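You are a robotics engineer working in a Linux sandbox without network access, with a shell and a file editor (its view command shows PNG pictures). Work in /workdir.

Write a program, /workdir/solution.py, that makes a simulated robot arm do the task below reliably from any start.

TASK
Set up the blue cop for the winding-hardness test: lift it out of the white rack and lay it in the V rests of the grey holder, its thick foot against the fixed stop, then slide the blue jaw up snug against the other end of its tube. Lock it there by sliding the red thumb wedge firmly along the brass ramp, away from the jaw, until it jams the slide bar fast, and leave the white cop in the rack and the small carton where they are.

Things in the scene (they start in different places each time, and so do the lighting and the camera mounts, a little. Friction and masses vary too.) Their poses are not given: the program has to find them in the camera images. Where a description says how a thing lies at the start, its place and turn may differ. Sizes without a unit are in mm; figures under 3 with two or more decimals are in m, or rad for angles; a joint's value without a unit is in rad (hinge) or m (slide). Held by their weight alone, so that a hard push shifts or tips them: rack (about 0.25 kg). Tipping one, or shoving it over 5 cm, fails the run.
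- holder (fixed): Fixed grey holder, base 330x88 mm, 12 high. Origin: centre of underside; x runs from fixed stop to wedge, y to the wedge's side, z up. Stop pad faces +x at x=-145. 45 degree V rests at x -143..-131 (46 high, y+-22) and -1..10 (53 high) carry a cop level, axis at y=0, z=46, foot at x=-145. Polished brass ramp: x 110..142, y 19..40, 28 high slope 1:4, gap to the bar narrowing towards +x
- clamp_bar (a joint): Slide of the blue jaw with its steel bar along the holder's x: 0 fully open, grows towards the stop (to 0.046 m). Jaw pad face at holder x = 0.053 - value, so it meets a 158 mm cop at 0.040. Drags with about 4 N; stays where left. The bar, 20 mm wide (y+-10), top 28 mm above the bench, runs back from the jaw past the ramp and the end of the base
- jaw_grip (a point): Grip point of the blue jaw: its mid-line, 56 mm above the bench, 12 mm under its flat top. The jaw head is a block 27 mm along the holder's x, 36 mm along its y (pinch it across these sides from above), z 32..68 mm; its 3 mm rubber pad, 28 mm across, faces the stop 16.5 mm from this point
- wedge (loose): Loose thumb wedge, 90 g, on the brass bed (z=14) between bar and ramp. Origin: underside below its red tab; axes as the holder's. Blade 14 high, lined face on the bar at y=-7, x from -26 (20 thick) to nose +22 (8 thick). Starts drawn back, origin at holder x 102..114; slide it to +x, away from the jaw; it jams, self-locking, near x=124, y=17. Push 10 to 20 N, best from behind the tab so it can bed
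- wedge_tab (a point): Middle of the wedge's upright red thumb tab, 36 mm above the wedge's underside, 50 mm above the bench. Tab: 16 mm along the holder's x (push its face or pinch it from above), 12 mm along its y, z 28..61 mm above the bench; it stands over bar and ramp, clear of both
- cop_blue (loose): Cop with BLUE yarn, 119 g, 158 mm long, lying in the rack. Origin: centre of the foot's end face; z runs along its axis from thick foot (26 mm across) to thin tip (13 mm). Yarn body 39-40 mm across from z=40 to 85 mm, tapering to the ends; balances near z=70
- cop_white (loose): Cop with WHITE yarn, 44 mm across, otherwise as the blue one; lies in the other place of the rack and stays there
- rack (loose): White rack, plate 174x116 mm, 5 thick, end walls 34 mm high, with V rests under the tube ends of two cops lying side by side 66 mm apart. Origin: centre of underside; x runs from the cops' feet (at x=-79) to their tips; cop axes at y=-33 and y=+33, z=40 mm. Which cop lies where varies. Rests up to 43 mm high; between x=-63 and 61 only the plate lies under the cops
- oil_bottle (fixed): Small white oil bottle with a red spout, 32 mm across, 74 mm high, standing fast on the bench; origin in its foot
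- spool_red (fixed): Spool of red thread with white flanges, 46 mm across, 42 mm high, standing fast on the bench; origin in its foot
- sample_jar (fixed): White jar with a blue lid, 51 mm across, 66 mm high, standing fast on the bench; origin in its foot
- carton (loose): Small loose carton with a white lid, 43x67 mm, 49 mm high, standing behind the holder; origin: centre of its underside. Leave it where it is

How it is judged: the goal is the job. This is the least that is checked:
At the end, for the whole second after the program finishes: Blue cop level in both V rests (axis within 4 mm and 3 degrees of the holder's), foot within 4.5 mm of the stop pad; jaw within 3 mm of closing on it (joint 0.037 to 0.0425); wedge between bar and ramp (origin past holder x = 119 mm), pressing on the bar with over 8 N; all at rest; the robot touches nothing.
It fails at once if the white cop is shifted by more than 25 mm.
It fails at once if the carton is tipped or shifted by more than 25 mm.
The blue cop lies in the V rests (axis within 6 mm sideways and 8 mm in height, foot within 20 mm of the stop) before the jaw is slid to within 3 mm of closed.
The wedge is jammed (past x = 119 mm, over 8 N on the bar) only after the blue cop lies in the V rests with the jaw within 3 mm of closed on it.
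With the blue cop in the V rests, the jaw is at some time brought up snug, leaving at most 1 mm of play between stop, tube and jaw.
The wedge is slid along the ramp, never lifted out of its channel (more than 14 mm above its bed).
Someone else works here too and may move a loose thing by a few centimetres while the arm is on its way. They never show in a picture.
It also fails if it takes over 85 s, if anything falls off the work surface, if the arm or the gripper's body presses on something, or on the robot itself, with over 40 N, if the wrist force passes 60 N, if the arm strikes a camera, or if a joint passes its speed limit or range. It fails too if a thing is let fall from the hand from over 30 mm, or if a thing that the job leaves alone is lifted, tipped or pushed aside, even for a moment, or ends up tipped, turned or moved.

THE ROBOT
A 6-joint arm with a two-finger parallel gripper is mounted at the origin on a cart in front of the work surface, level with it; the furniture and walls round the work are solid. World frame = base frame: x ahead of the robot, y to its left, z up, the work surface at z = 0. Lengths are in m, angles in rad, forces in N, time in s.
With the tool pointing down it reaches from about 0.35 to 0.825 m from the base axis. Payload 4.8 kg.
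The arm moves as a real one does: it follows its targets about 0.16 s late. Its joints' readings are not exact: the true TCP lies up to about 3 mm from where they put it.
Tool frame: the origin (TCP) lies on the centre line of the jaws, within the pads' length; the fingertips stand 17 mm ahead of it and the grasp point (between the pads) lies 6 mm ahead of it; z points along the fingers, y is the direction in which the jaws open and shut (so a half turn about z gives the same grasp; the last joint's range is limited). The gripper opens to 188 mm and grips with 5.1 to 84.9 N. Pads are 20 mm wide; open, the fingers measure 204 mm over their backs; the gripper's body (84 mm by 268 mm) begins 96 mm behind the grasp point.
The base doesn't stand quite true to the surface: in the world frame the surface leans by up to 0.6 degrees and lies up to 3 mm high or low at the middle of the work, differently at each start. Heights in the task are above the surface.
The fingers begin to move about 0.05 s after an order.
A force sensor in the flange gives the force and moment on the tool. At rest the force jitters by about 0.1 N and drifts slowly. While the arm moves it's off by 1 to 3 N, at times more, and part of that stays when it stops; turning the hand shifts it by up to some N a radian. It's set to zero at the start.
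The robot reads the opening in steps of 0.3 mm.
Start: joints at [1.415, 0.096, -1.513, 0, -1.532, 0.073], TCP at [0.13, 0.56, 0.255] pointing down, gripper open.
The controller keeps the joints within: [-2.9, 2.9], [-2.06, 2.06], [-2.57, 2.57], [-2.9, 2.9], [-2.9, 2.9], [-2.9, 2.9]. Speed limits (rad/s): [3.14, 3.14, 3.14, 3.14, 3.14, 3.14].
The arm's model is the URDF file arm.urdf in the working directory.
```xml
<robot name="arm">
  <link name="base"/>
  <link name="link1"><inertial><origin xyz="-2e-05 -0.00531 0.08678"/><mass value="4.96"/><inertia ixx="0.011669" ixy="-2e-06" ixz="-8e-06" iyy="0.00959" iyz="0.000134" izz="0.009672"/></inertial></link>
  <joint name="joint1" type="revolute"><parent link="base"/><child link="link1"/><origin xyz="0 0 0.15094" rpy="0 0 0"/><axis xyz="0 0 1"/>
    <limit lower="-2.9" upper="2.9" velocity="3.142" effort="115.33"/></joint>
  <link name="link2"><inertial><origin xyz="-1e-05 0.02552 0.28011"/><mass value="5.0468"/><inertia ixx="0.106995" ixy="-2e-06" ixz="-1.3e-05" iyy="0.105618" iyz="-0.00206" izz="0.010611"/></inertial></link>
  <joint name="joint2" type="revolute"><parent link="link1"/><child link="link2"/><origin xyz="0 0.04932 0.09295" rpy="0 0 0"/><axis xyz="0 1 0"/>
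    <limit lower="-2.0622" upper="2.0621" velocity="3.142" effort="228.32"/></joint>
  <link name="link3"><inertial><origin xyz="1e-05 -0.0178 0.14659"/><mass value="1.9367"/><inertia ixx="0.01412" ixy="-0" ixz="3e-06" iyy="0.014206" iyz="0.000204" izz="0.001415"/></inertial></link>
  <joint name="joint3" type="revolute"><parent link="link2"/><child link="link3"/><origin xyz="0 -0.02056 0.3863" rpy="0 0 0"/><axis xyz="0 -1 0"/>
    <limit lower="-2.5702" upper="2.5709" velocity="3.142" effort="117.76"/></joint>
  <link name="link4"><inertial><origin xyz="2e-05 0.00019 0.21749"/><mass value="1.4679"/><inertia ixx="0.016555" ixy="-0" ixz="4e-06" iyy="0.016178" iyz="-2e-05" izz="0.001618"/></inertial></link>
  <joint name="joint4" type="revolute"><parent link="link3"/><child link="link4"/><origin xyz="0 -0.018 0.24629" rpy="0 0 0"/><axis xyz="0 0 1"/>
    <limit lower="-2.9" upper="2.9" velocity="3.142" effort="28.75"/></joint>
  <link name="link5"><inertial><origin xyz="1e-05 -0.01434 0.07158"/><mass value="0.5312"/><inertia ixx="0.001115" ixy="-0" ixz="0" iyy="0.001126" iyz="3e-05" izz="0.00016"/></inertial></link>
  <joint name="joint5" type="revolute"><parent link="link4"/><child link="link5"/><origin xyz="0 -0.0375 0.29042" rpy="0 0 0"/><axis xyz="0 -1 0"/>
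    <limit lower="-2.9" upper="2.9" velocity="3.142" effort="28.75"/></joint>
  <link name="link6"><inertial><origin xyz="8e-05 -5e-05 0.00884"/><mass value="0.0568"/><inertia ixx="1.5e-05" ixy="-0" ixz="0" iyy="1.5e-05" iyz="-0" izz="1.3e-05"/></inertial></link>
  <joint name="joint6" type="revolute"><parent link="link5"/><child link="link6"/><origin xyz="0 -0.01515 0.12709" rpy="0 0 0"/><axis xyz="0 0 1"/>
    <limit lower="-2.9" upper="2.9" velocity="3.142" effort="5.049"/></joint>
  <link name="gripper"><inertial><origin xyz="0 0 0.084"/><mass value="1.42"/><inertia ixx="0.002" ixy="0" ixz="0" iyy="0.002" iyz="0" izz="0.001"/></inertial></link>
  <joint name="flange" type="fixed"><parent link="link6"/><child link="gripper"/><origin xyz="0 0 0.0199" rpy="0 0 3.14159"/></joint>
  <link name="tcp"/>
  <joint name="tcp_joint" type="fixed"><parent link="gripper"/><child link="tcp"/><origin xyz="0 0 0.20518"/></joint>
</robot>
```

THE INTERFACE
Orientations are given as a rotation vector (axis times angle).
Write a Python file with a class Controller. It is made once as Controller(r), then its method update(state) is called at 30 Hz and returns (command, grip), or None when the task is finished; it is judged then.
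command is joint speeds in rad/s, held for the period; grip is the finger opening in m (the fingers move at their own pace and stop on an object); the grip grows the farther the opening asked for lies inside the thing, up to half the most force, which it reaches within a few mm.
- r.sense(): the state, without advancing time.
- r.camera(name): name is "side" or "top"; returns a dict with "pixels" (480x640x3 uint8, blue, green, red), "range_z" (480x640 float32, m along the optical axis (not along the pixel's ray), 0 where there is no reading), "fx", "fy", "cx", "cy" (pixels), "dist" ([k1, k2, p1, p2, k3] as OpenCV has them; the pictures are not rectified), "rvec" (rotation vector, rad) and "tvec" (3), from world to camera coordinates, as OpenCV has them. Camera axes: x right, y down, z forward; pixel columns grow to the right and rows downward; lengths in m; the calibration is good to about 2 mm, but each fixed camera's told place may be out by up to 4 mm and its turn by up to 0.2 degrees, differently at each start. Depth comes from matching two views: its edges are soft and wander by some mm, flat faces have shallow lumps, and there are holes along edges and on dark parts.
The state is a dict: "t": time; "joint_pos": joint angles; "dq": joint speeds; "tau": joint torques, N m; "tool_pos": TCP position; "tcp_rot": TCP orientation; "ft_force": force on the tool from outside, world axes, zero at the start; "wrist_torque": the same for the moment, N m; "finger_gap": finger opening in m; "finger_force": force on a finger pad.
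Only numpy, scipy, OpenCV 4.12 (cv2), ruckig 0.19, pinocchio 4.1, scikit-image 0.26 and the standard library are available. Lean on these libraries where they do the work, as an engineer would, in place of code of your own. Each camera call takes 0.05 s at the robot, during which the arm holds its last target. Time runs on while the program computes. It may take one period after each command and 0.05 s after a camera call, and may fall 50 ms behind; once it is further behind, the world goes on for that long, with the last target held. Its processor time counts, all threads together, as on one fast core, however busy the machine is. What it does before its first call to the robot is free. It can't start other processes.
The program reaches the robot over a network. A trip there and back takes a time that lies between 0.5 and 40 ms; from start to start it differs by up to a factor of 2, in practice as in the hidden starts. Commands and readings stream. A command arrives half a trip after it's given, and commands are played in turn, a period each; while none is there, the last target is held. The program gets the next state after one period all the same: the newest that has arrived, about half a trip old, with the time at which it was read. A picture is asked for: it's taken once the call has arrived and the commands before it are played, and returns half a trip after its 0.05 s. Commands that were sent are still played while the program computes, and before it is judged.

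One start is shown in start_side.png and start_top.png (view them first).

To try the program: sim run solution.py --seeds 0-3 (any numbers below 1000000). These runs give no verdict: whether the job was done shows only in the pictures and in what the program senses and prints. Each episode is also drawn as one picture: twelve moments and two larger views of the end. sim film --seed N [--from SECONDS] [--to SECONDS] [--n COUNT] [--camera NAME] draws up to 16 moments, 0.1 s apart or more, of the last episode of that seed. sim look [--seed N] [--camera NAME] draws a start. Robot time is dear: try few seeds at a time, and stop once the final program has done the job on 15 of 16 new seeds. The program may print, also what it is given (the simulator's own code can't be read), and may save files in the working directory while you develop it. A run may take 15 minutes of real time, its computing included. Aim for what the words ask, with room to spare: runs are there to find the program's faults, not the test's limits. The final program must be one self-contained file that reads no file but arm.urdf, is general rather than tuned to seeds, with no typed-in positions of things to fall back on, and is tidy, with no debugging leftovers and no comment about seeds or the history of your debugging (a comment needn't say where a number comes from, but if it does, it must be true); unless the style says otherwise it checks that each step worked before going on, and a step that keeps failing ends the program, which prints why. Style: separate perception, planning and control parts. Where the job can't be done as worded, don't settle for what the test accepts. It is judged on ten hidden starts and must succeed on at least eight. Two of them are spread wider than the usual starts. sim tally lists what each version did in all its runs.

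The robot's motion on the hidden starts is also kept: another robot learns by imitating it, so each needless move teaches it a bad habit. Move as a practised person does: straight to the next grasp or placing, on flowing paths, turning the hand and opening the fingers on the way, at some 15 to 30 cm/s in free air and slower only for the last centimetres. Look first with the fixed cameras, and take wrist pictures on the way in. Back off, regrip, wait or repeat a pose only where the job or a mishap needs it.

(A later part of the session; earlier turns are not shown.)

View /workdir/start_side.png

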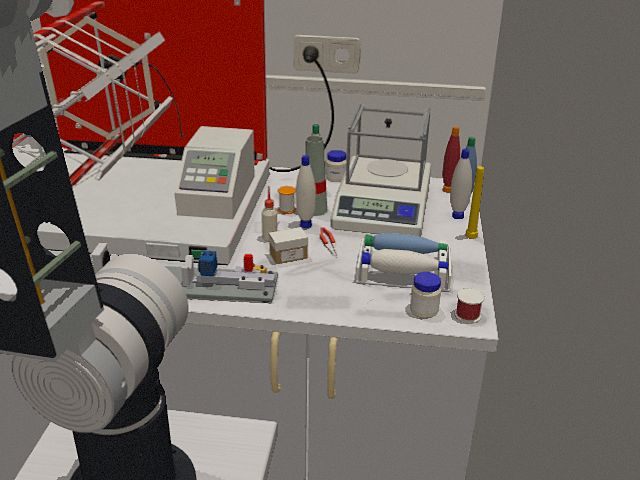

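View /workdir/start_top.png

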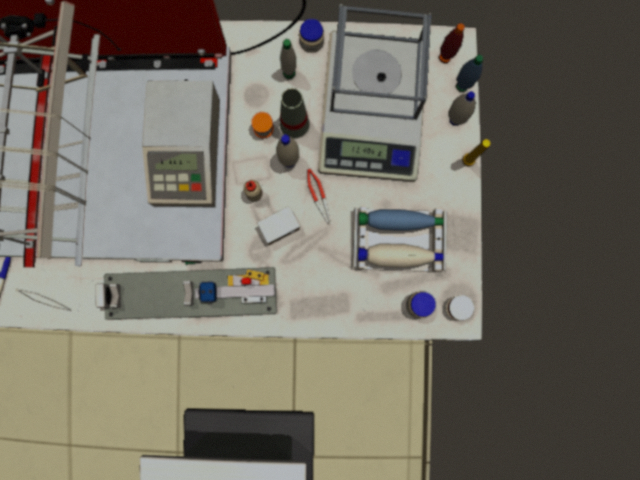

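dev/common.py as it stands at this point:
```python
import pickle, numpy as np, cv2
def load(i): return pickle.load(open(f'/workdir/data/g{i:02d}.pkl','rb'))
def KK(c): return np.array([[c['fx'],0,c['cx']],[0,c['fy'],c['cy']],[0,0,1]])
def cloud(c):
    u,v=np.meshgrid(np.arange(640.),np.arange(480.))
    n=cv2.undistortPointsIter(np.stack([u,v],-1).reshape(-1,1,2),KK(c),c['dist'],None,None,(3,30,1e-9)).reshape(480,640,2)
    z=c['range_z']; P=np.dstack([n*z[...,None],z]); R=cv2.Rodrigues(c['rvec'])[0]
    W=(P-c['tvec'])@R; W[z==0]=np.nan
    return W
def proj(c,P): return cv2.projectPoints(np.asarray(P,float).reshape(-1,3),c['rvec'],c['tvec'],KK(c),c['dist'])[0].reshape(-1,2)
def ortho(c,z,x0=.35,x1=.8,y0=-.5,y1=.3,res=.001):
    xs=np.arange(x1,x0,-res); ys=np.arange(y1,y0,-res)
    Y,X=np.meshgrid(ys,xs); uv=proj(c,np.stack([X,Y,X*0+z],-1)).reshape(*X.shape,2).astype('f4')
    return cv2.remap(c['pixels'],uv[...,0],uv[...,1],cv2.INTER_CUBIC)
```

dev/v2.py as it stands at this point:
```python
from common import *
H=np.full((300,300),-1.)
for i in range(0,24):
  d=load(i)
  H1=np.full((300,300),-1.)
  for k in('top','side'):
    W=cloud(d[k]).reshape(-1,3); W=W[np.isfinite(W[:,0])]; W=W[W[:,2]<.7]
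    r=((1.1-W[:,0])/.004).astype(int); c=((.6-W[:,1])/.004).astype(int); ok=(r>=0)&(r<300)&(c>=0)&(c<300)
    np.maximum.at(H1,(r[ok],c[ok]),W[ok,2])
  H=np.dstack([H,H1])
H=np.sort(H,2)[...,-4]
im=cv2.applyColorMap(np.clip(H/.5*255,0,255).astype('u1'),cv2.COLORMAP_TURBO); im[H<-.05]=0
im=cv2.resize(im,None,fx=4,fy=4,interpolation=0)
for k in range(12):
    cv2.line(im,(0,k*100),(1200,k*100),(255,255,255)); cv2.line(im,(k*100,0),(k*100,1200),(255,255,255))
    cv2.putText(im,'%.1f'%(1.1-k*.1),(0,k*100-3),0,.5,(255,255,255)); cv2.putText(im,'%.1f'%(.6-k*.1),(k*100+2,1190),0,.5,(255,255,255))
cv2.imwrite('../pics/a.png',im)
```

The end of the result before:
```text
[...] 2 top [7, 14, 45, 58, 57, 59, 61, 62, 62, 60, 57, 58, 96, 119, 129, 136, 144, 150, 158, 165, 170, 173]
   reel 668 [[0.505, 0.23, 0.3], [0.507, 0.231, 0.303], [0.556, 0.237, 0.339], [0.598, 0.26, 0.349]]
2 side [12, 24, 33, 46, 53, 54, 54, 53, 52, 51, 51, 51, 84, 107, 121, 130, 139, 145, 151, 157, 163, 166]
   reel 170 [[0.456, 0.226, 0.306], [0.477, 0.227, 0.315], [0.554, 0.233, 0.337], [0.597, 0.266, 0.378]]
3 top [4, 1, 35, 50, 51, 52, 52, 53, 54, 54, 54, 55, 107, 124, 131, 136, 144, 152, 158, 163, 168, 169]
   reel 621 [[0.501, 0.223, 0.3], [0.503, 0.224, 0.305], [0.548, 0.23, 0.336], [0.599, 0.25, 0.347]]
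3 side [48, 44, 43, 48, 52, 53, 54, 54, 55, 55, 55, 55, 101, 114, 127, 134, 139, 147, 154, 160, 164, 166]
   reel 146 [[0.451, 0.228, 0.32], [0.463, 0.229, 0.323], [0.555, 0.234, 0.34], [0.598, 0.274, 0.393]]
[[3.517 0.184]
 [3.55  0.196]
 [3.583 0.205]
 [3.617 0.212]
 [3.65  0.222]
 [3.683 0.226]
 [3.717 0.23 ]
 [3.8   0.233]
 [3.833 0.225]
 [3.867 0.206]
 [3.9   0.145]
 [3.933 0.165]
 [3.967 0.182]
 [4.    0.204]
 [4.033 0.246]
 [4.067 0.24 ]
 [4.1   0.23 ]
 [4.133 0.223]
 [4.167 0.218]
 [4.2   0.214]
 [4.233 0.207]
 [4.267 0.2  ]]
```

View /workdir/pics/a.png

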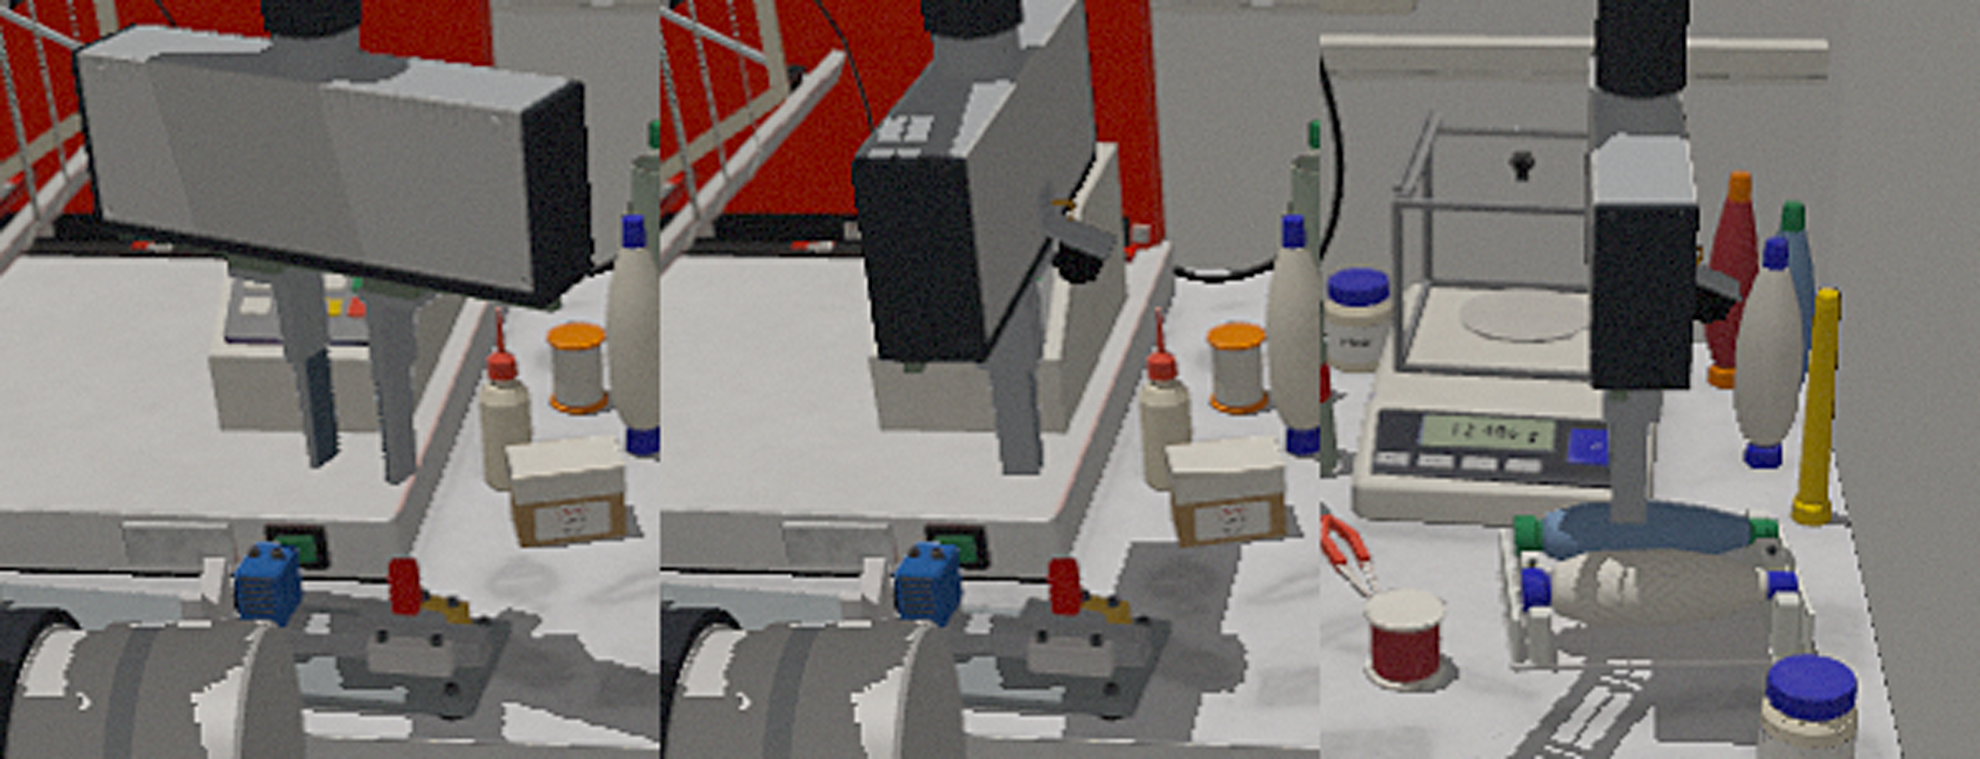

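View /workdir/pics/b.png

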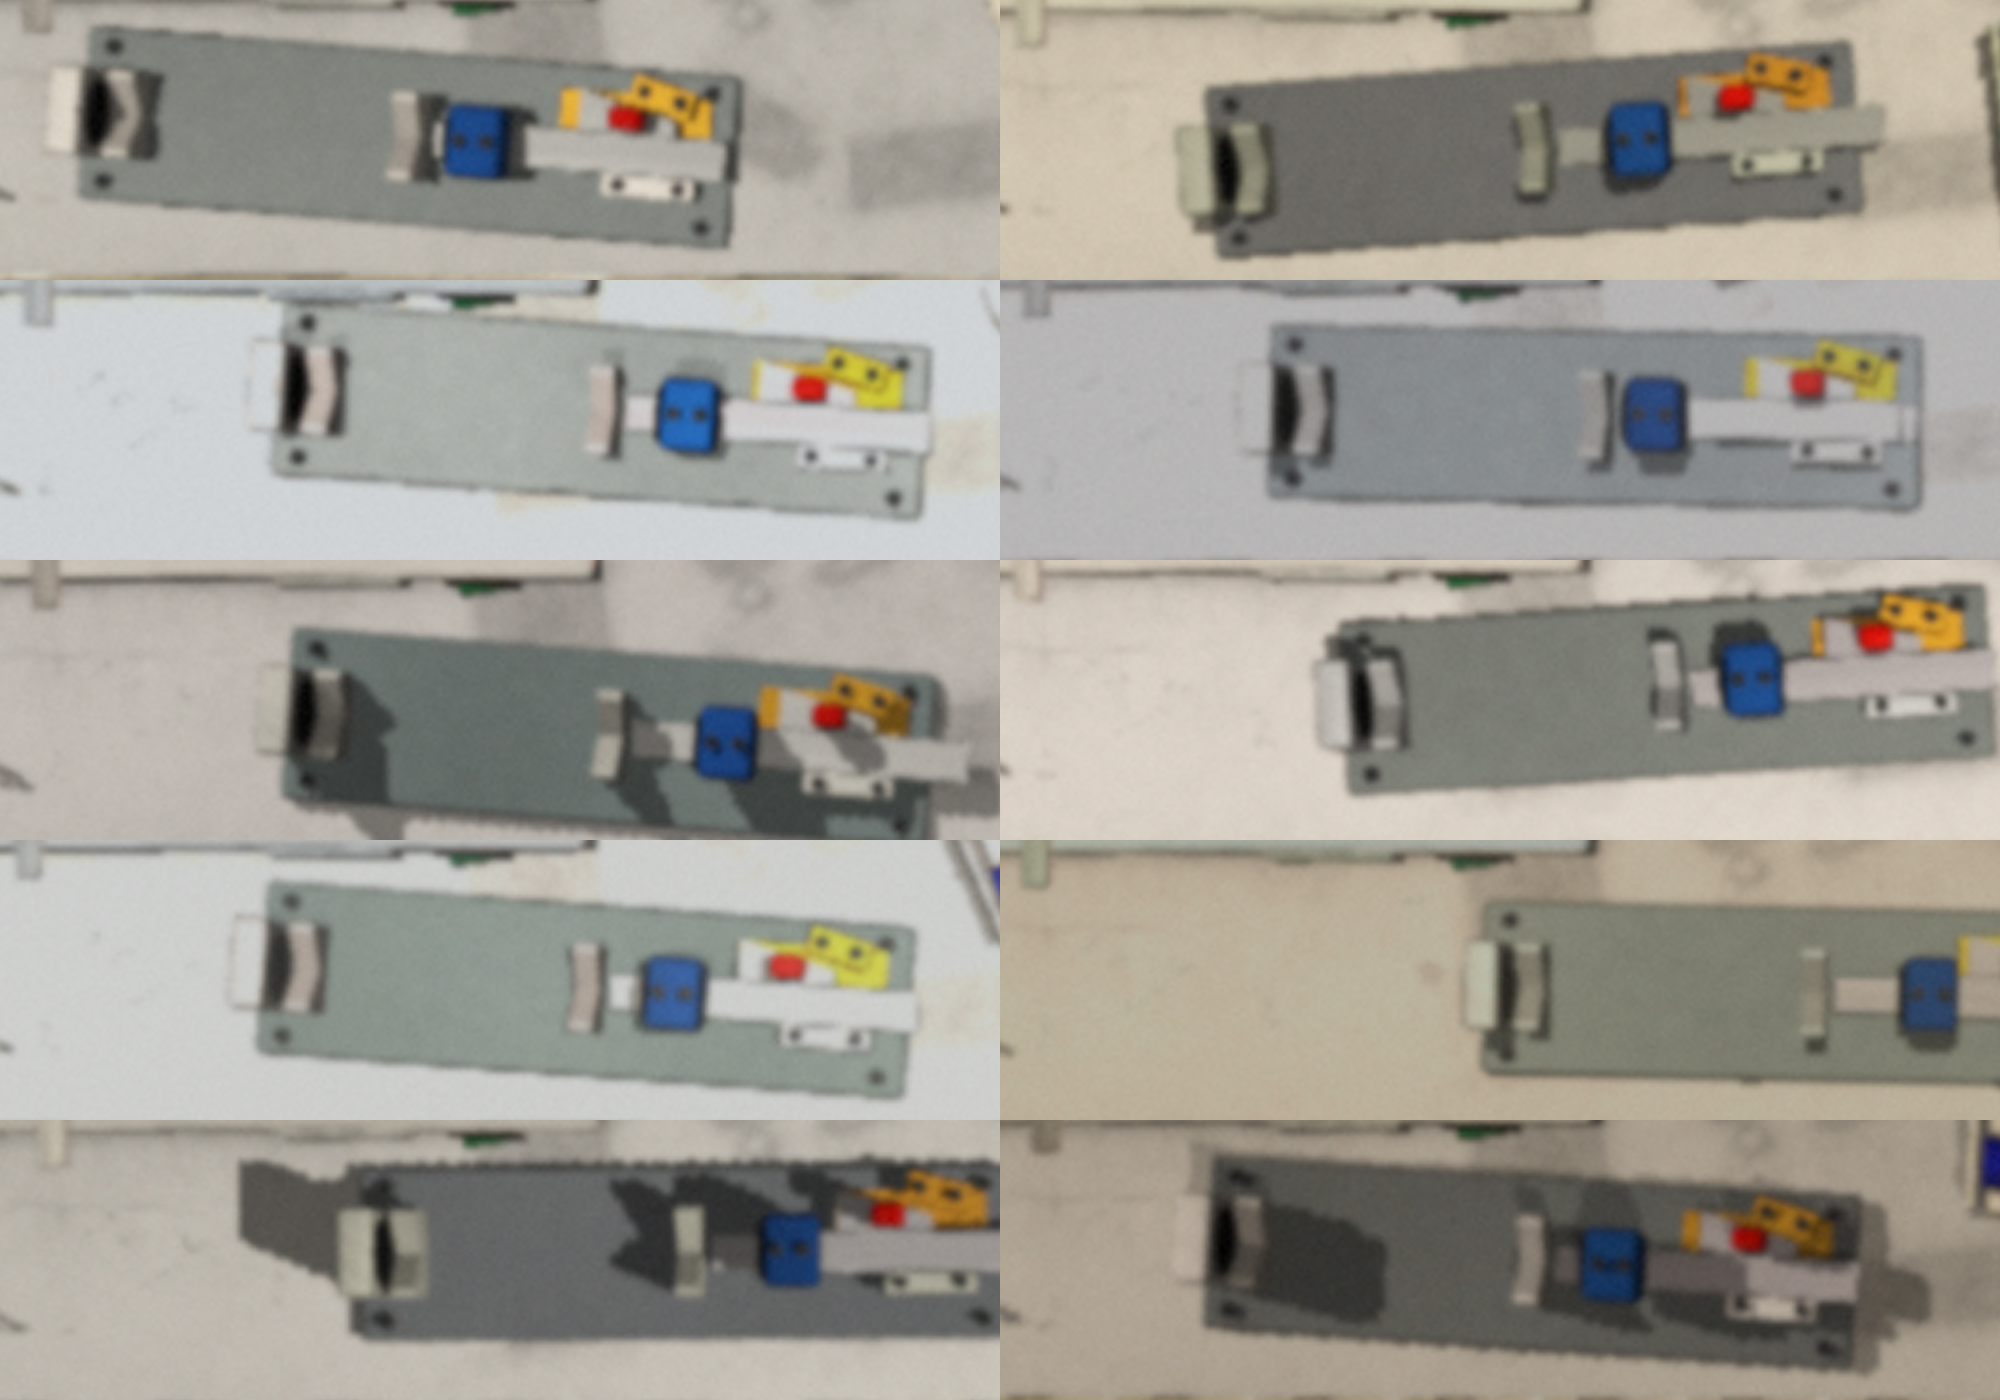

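```bash
cd /workdir/dev; cat > h1.py <<'E'
from common import *
from scipy.ndimage import map_coordinates as mc, gaussian_filter as gf
from scipy.optimize import minimize
def unproj(c,uv,z):
    n=cv2.undistortPointsIter(np.asarray(uv,float).reshape(-1,1,2),KK(c),c['dist'],None,None,(3,30,1e-9)).reshape(-1,2)
    R=cv2.Rodrigues(c['rvec'])[0]; o=-R.T@c['tvec']; d=np.c_[n,np.ones(len(n))]@R
    return o+d*((z-o[2])/d[:,2])[:,None]
def T(p,P):
    c,s=np.cos(p[2]),np.sin(p[2]); return np.c_[p[0]+c*P[:,0]-s*P[:,1],p[1]+s*P[:,0]+c*P[:,1],P[:,2]+(p[3] if len(p)>3 else 0)]
xs=np.linspace(-.16,.16,60); ys=np.r_[np.linspace(-.04,-.028,8),np.linspace(.028,.04,8)]
E=np.r_[np.c_[xs,xs*0+.044],np.c_[xs,xs*0-.044],np.c_[ys*0+.165,ys],np.c_[ys*0-.165,ys]]; N=np.r_[[[0,1]]*60,[[0,-1]]*60,[[1,0]]*16,[[-1,0]]*16]
E=np.c_[E,np.full(len(E),.012)];N=np.c_[N,np.zeros(len(N))]*.0015
acc={z:[] for z in(.014,.03,.05,.068)}; poses=[]
for i in range(24):
    c=load(i)['top']; W=cloud(c); im=c['pixels'].astype('f4'); b,g,r=cv2.split(im)
    m=(b>1.4*g)&(g>1.4*r)&(W[...,2]>.04)&(W[...,2]<.09)&(W[...,0]<.52)&(W[...,1]>-.15)
    v,u=np.nonzero(m); j=unproj(c,[[np.median(u),np.median(v)]],.05)[0]
    G=im.mean(2)
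    def sc(p):
        a=proj(c,T(p,E+N));b=proj(c,T(p,E-N)); return -(mc(G,a.T[::-1],order=1)-mc(G,b.T[::-1],order=1)).mean()
    best=min(([j[0]-np.cos(y)*x,j[1]-np.sin(y)*x,y] for y in -np.pi/2+np.radians(np.arange(-8,8,.5)) for x in np.arange(.03,.075,.002)),key=sc)
    p=minimize(sc,best,method='Nelder-Mead',options=dict(initial_simplex=np.r_[[best],best+np.diag([.002,.002,.005])],xatol=1e-5)).x
    poses.append(p)
    X,Y=np.meshgrid(np.arange(-.18,.2,.00025),np.arange(.055,-.055,-.00025))
    for z in acc:
        uv=proj(c,T(p,np.c_[X.ravel(),Y.ravel(),X.ravel()*0+z])).reshape(*X.shape,2).astype('f4')
        acc[z].append(cv2.remap(im,uv[...,0],uv[...,1],cv2.INTER_CUBIC))
    print(i,p[:2].round(4),np.degrees(p[2]).round(1),'jaw',round(.0695-np.hypot(*(j[:2]-p[:2])),4))
np.save('poses.npy',poses)
M={z:np.mean(acc[z],0) for z in acc}
cv2.imwrite('../pics/a.png',np.vstack([M[z] for z in M]).clip(0,255).astype('u1'))
from skimage.feature import peak_local_max
for z in(.014,.03):
    g=np.log(M[z].mean(2)); D=gf(g,16)-gf(g,8)
    print(z,[(round(-180+u*.25,1),round(55-v*.25,1),round(float(D[v,u]),2)) for v,u in peak_local_max(D,12,threshold_abs=.07)])
E
python h1.py | sed 's/np.float64//g'
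```

View /workdir/pics/a.png

```text
0 [0.4617 0.0977] -94.5 jaw 0.0293
1 [ 0.4547 -0.0178] -93.7 jaw 0.0255
2 [0.4551 0.0358] -85.9 jaw 0.0109
3 [0.4508 0.0796] -89.1 jaw 0.0067
4 [0.4649 0.0011] -93.9 jaw 0.0229
5 [0.4585 0.0147] -92.1 jaw 0.0031
6 [0.4617 0.0042] -91.0 jaw 0.036
7 [0.4542 0.0394] -92.3 jaw 0.0105
8 [0.4567 0.0594] -87.4 jaw 0.0326
9 [0.4602 0.0812] -86.3 jaw 0.031
10 [ 0.4738 -0.0006] -87.6 jaw 0.0254
11 [ 0.4415 -0.0043] -94.3 jaw 0.011
12 [0.4518 0.0332] -93.1 jaw 0.0143
13 [ 0.4664 -0.0312] -86.5 jaw 0.0239
14 [0.4574 0.0888] -92.2 jaw 0.0049
15 [0.4558 0.0098] -94.1 jaw 0.0199
16 [0.4554 0.0865] -91.3 jaw 0.0241
17 [nan nan] -98.0 jaw nan
18 [0.4558 0.0974] -93.8 jaw 0.035
19 [0.4571 0.0339] -93.9 jaw 0.0122
20 [ 0.4656 -0.0395] -89.7 jaw 0.0154
21 [0.4557 0.0402] -93.8 jaw 0.0232
22 [0.4469 0.0348] -88.7 jaw 0.0165
23 [0.4593 0.0363] -93.7 jaw 0.0259
0.014 [((-155.0), (-0.8), 0.4), ((-156.2), (10.2), 0.39), ((-152.0), (-33.8), 0.25), ((-152.0), (34.2), 0.24), ((150.0), (34.2), 0.22), ((150.0), (-33.8), 0.22), ((-135.0), (18.2), 0.19), ((-135.0), (-16.8), 0.19), ((7.2), (-16.2), 0.16), ((7.2), (17.8), 0.16), ((134.5), (28.5), 0.15), ((106.8), (-14.8), 0.15), ((137.0), (-15.0), 0.15), ((106.0), (15.0), 0.14), ((117.0), (33.0), 0.14), ((148.8), (-12.2), 0.1), ((161.8), (-40.2), 0.09), ((45.8), (1.8), 0.09), ((162.0), (-12.8), 0.09), ((162.0), (14.0), 0.09), ((161.8), (40.0), 0.09), ((55.8), (-14.0), 0.08), ((46.0), (-14.2), 0.08), ((48.8), (17.5), 0.08), ((126.0), (41.0), 0.07), ((73.2), (13.8), 0.07), ((94.8), (-12.2), 0.07), ((-160.5), (-41.0), 0.07), ((-113.5), (-41.5), 0.07)]
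0.03 [((-152.0), (9.8), 0.43), ((-151.0), (-1.5), 0.42), ((-151.8), (-8.2), 0.42), ((-147.8), (-33.8), 0.25), ((-147.8), (33.2), 0.24), ((150.8), (-33.8), 0.22), ((150.8), (33.5), 0.22), ((-131.0), (17.5), 0.2), ((-131.2), (-17.0), 0.19), ((9.5), (-16.5), 0.17), ((9.8), (17.0), 0.16), ((108.0), (-15.0), 0.16), ((135.5), (27.8), 0.16), ((138.0), (-15.2), 0.15), ((107.0), (14.5), 0.15), ((118.2), (32.0), 0.14), ((149.5), (-12.8), 0.1), ((48.0), (1.2), 0.09), ((162.2), (-40.2), 0.09), ((162.5), (-13.0), 0.09), ((162.2), (13.2), 0.08), ((57.2), (-14.2), 0.08), ((162.0), (39.2), 0.08), ((48.5), (-14.5), 0.08), ((51.2), (17.0), 0.08), ((125.0), (40.2), 0.07), ((96.0), (-12.5), 0.07), ((74.8), (13.2), 0.07), ((-156.0), (-41.0), 0.07), ((-110.2), (-41.2), 0.07), ((-123.5), (-41.5), 0.07)]
numpy/_core/fromnumeric.py:3860: RuntimeWarning: Mean of empty slice.
  return _methods._mean(a, axis=axis, dtype=dtype,
numpy/_core/_methods.py:144: RuntimeWarning: invalid value encountered in scalar divide
  ret = ret.dtype.type(ret / rcount)
```

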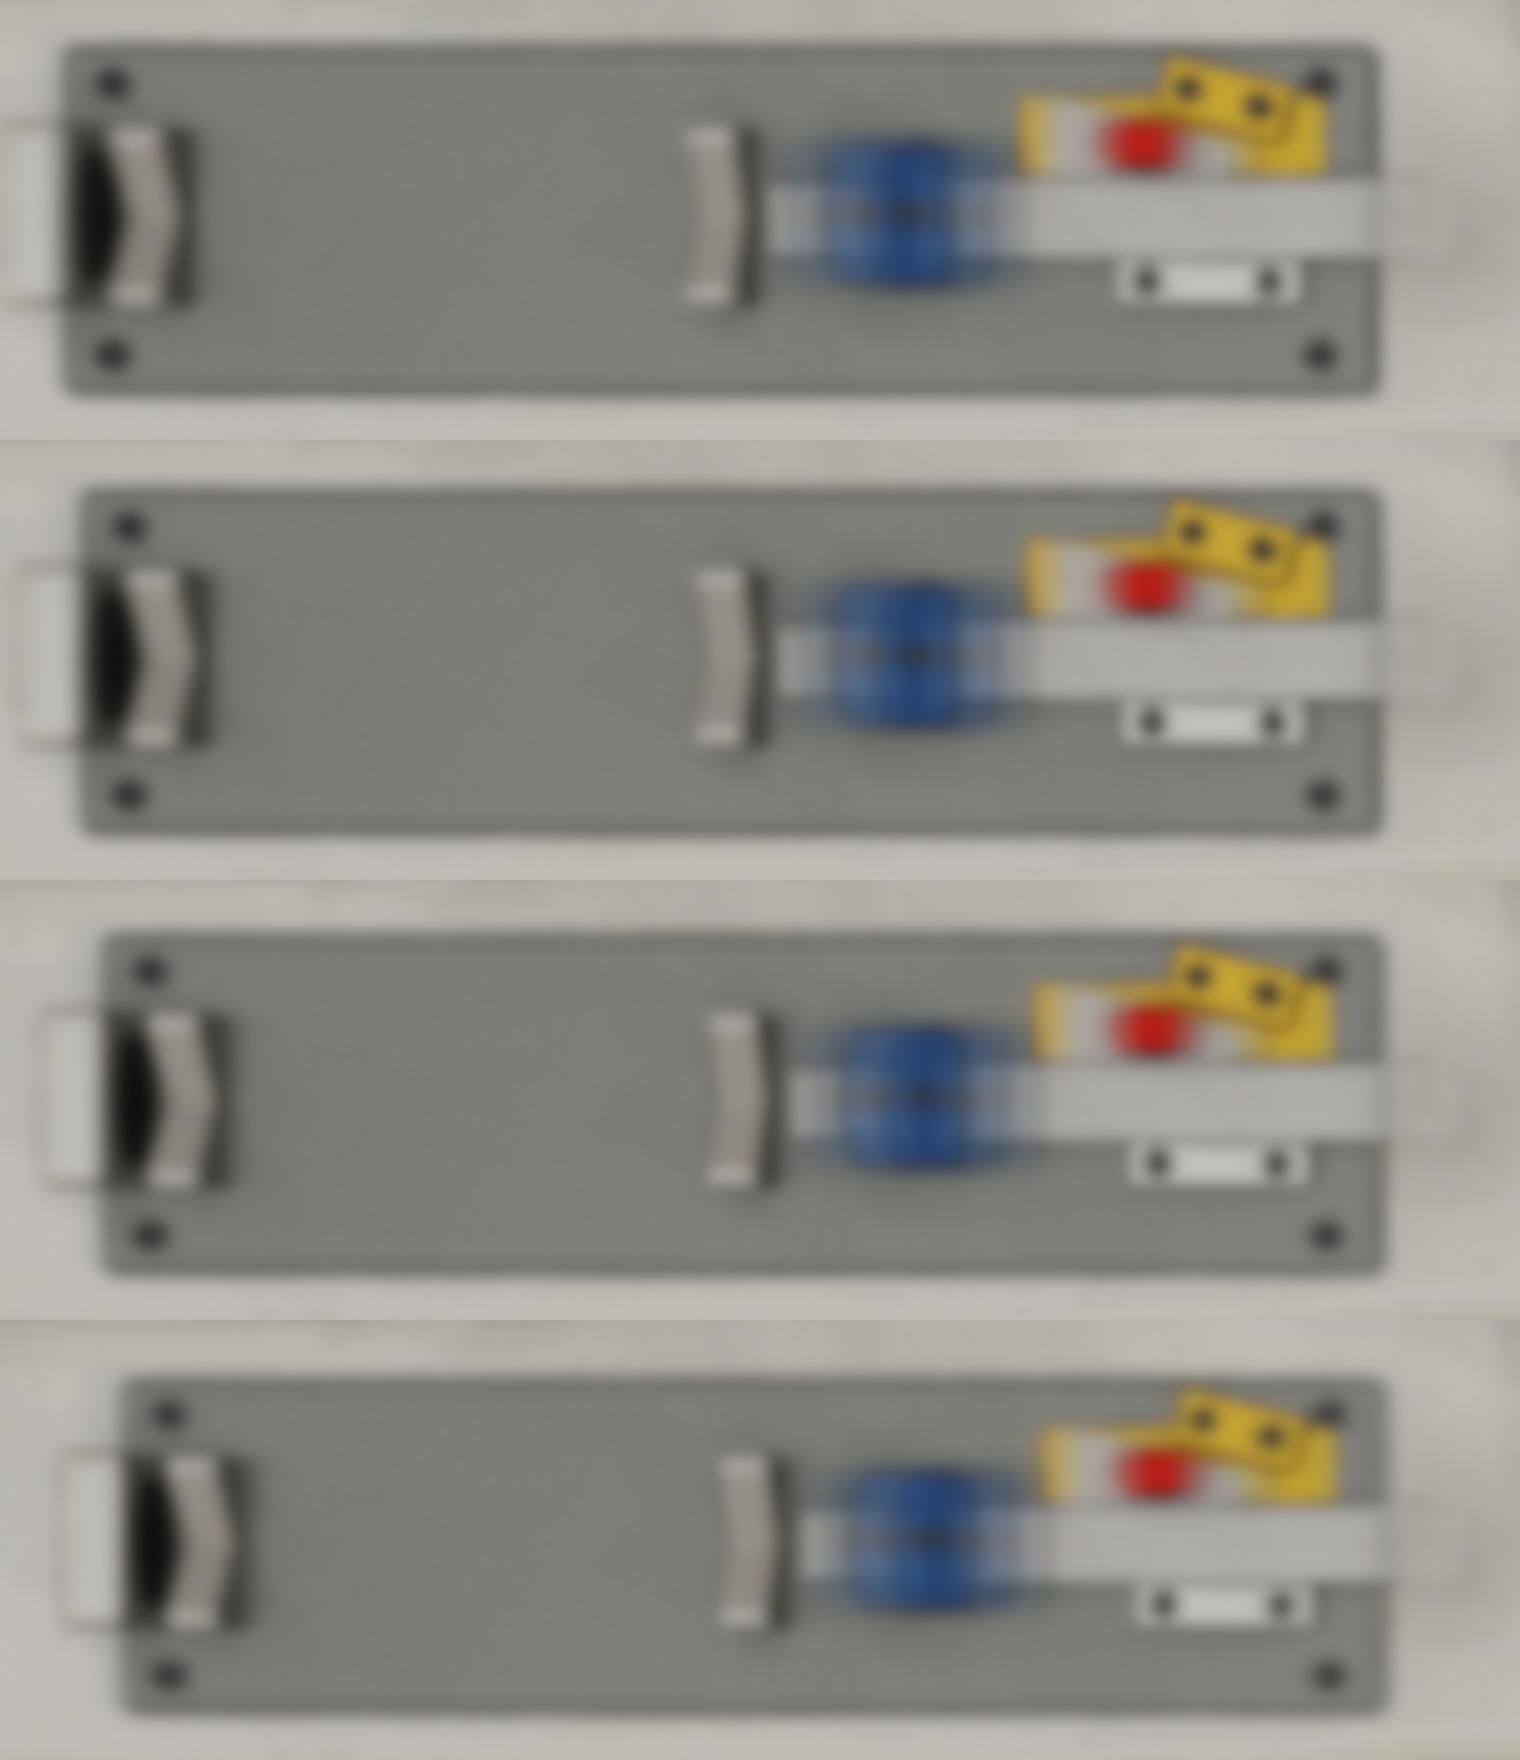

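```bash
cd /workdir/dev; cat > g1.py <<'E'
from common import *
log,pics=pickle.load(open('../data/probe.pkl','rb'))
rows=[]
for p in pics[1:]:
    st=p['st']; R=cv2.Rodrigues(st['tcp_rot'])[0]; c=p['top']
    W=cloud(c).reshape(-1,3); L=(W-st['tool_pos'])@R
    m=(abs(L[:,0])<.012)&(abs(L[:,1])>.07)&(abs(L[:,1])<.12)&(L[:,2]<-.12)&(L[:,2]>-.25)
    print(np.median(L[m,2]))
    Y,X=np.meshgrid(np.arange(-.16,.16,.00025),np.arange(-.04,.04,.00025))
    P=np.stack([X,Y,X*0-.188],-1).reshape(-1,3)@R.T+st['tool_pos']
    uv=proj(c,P).reshape(*X.shape,2).astype('f4'); im=cv2.remap(c['pixels'],uv[...,0],uv[...,1],cv2.INTER_CUBIC)
    for y in(-.134,.134): im[::6,int((y+.16)/.00025)]=(0,0,255)
    for x in(-.025,.025): im[int((x+.04)/.00025),::6]=(0,0,255)
    rows.append(im)
rows.append(rows[0]*0)
cv2.imwrite('../pics/a.png',cv2.resize(np.vstack([np.hstack(rows[i:i+2]) for i in range(0,8,2)]),None,fx=.78,fy=.78,interpolation=cv2.INTER_AREA))
# side view with body model
p=pics[7]; st=p['st']; R=cv2.Rodrigues(st['tcp_rot'])[0]; c=p['side']; im=cv2.resize(c['pixels'],None,fx=5,fy=5,interpolation=cv2.INTER_CUBIC)
P=np.array([[x,y,z] for x in(-.025,.025) for y in(-.134,.134) for z in(-.188,-.09)]+[[x,y,z] for x in(-.01,.01) for y in(-.028,-.02,.02,.028) for z in(.017,-.033)])
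for u,v in proj(c,P@R.T+st['tool_pos']): cv2.circle(im,(int(u*5+2),int(v*5+2)),2,(0,255,0),-1)
cv2.imwrite('../pics/b.png',im[400:1300,500:1500])
E
python g1.py
```

View /workdir/pics/a.png

View /workdir/pics/b.png

```text
-0.209203064982603
-0.2097024993700406
-0.20920511656539062
-0.21099024953435935
-0.21107828129547695
-0.20954596133633013
-0.20934357860145472
```

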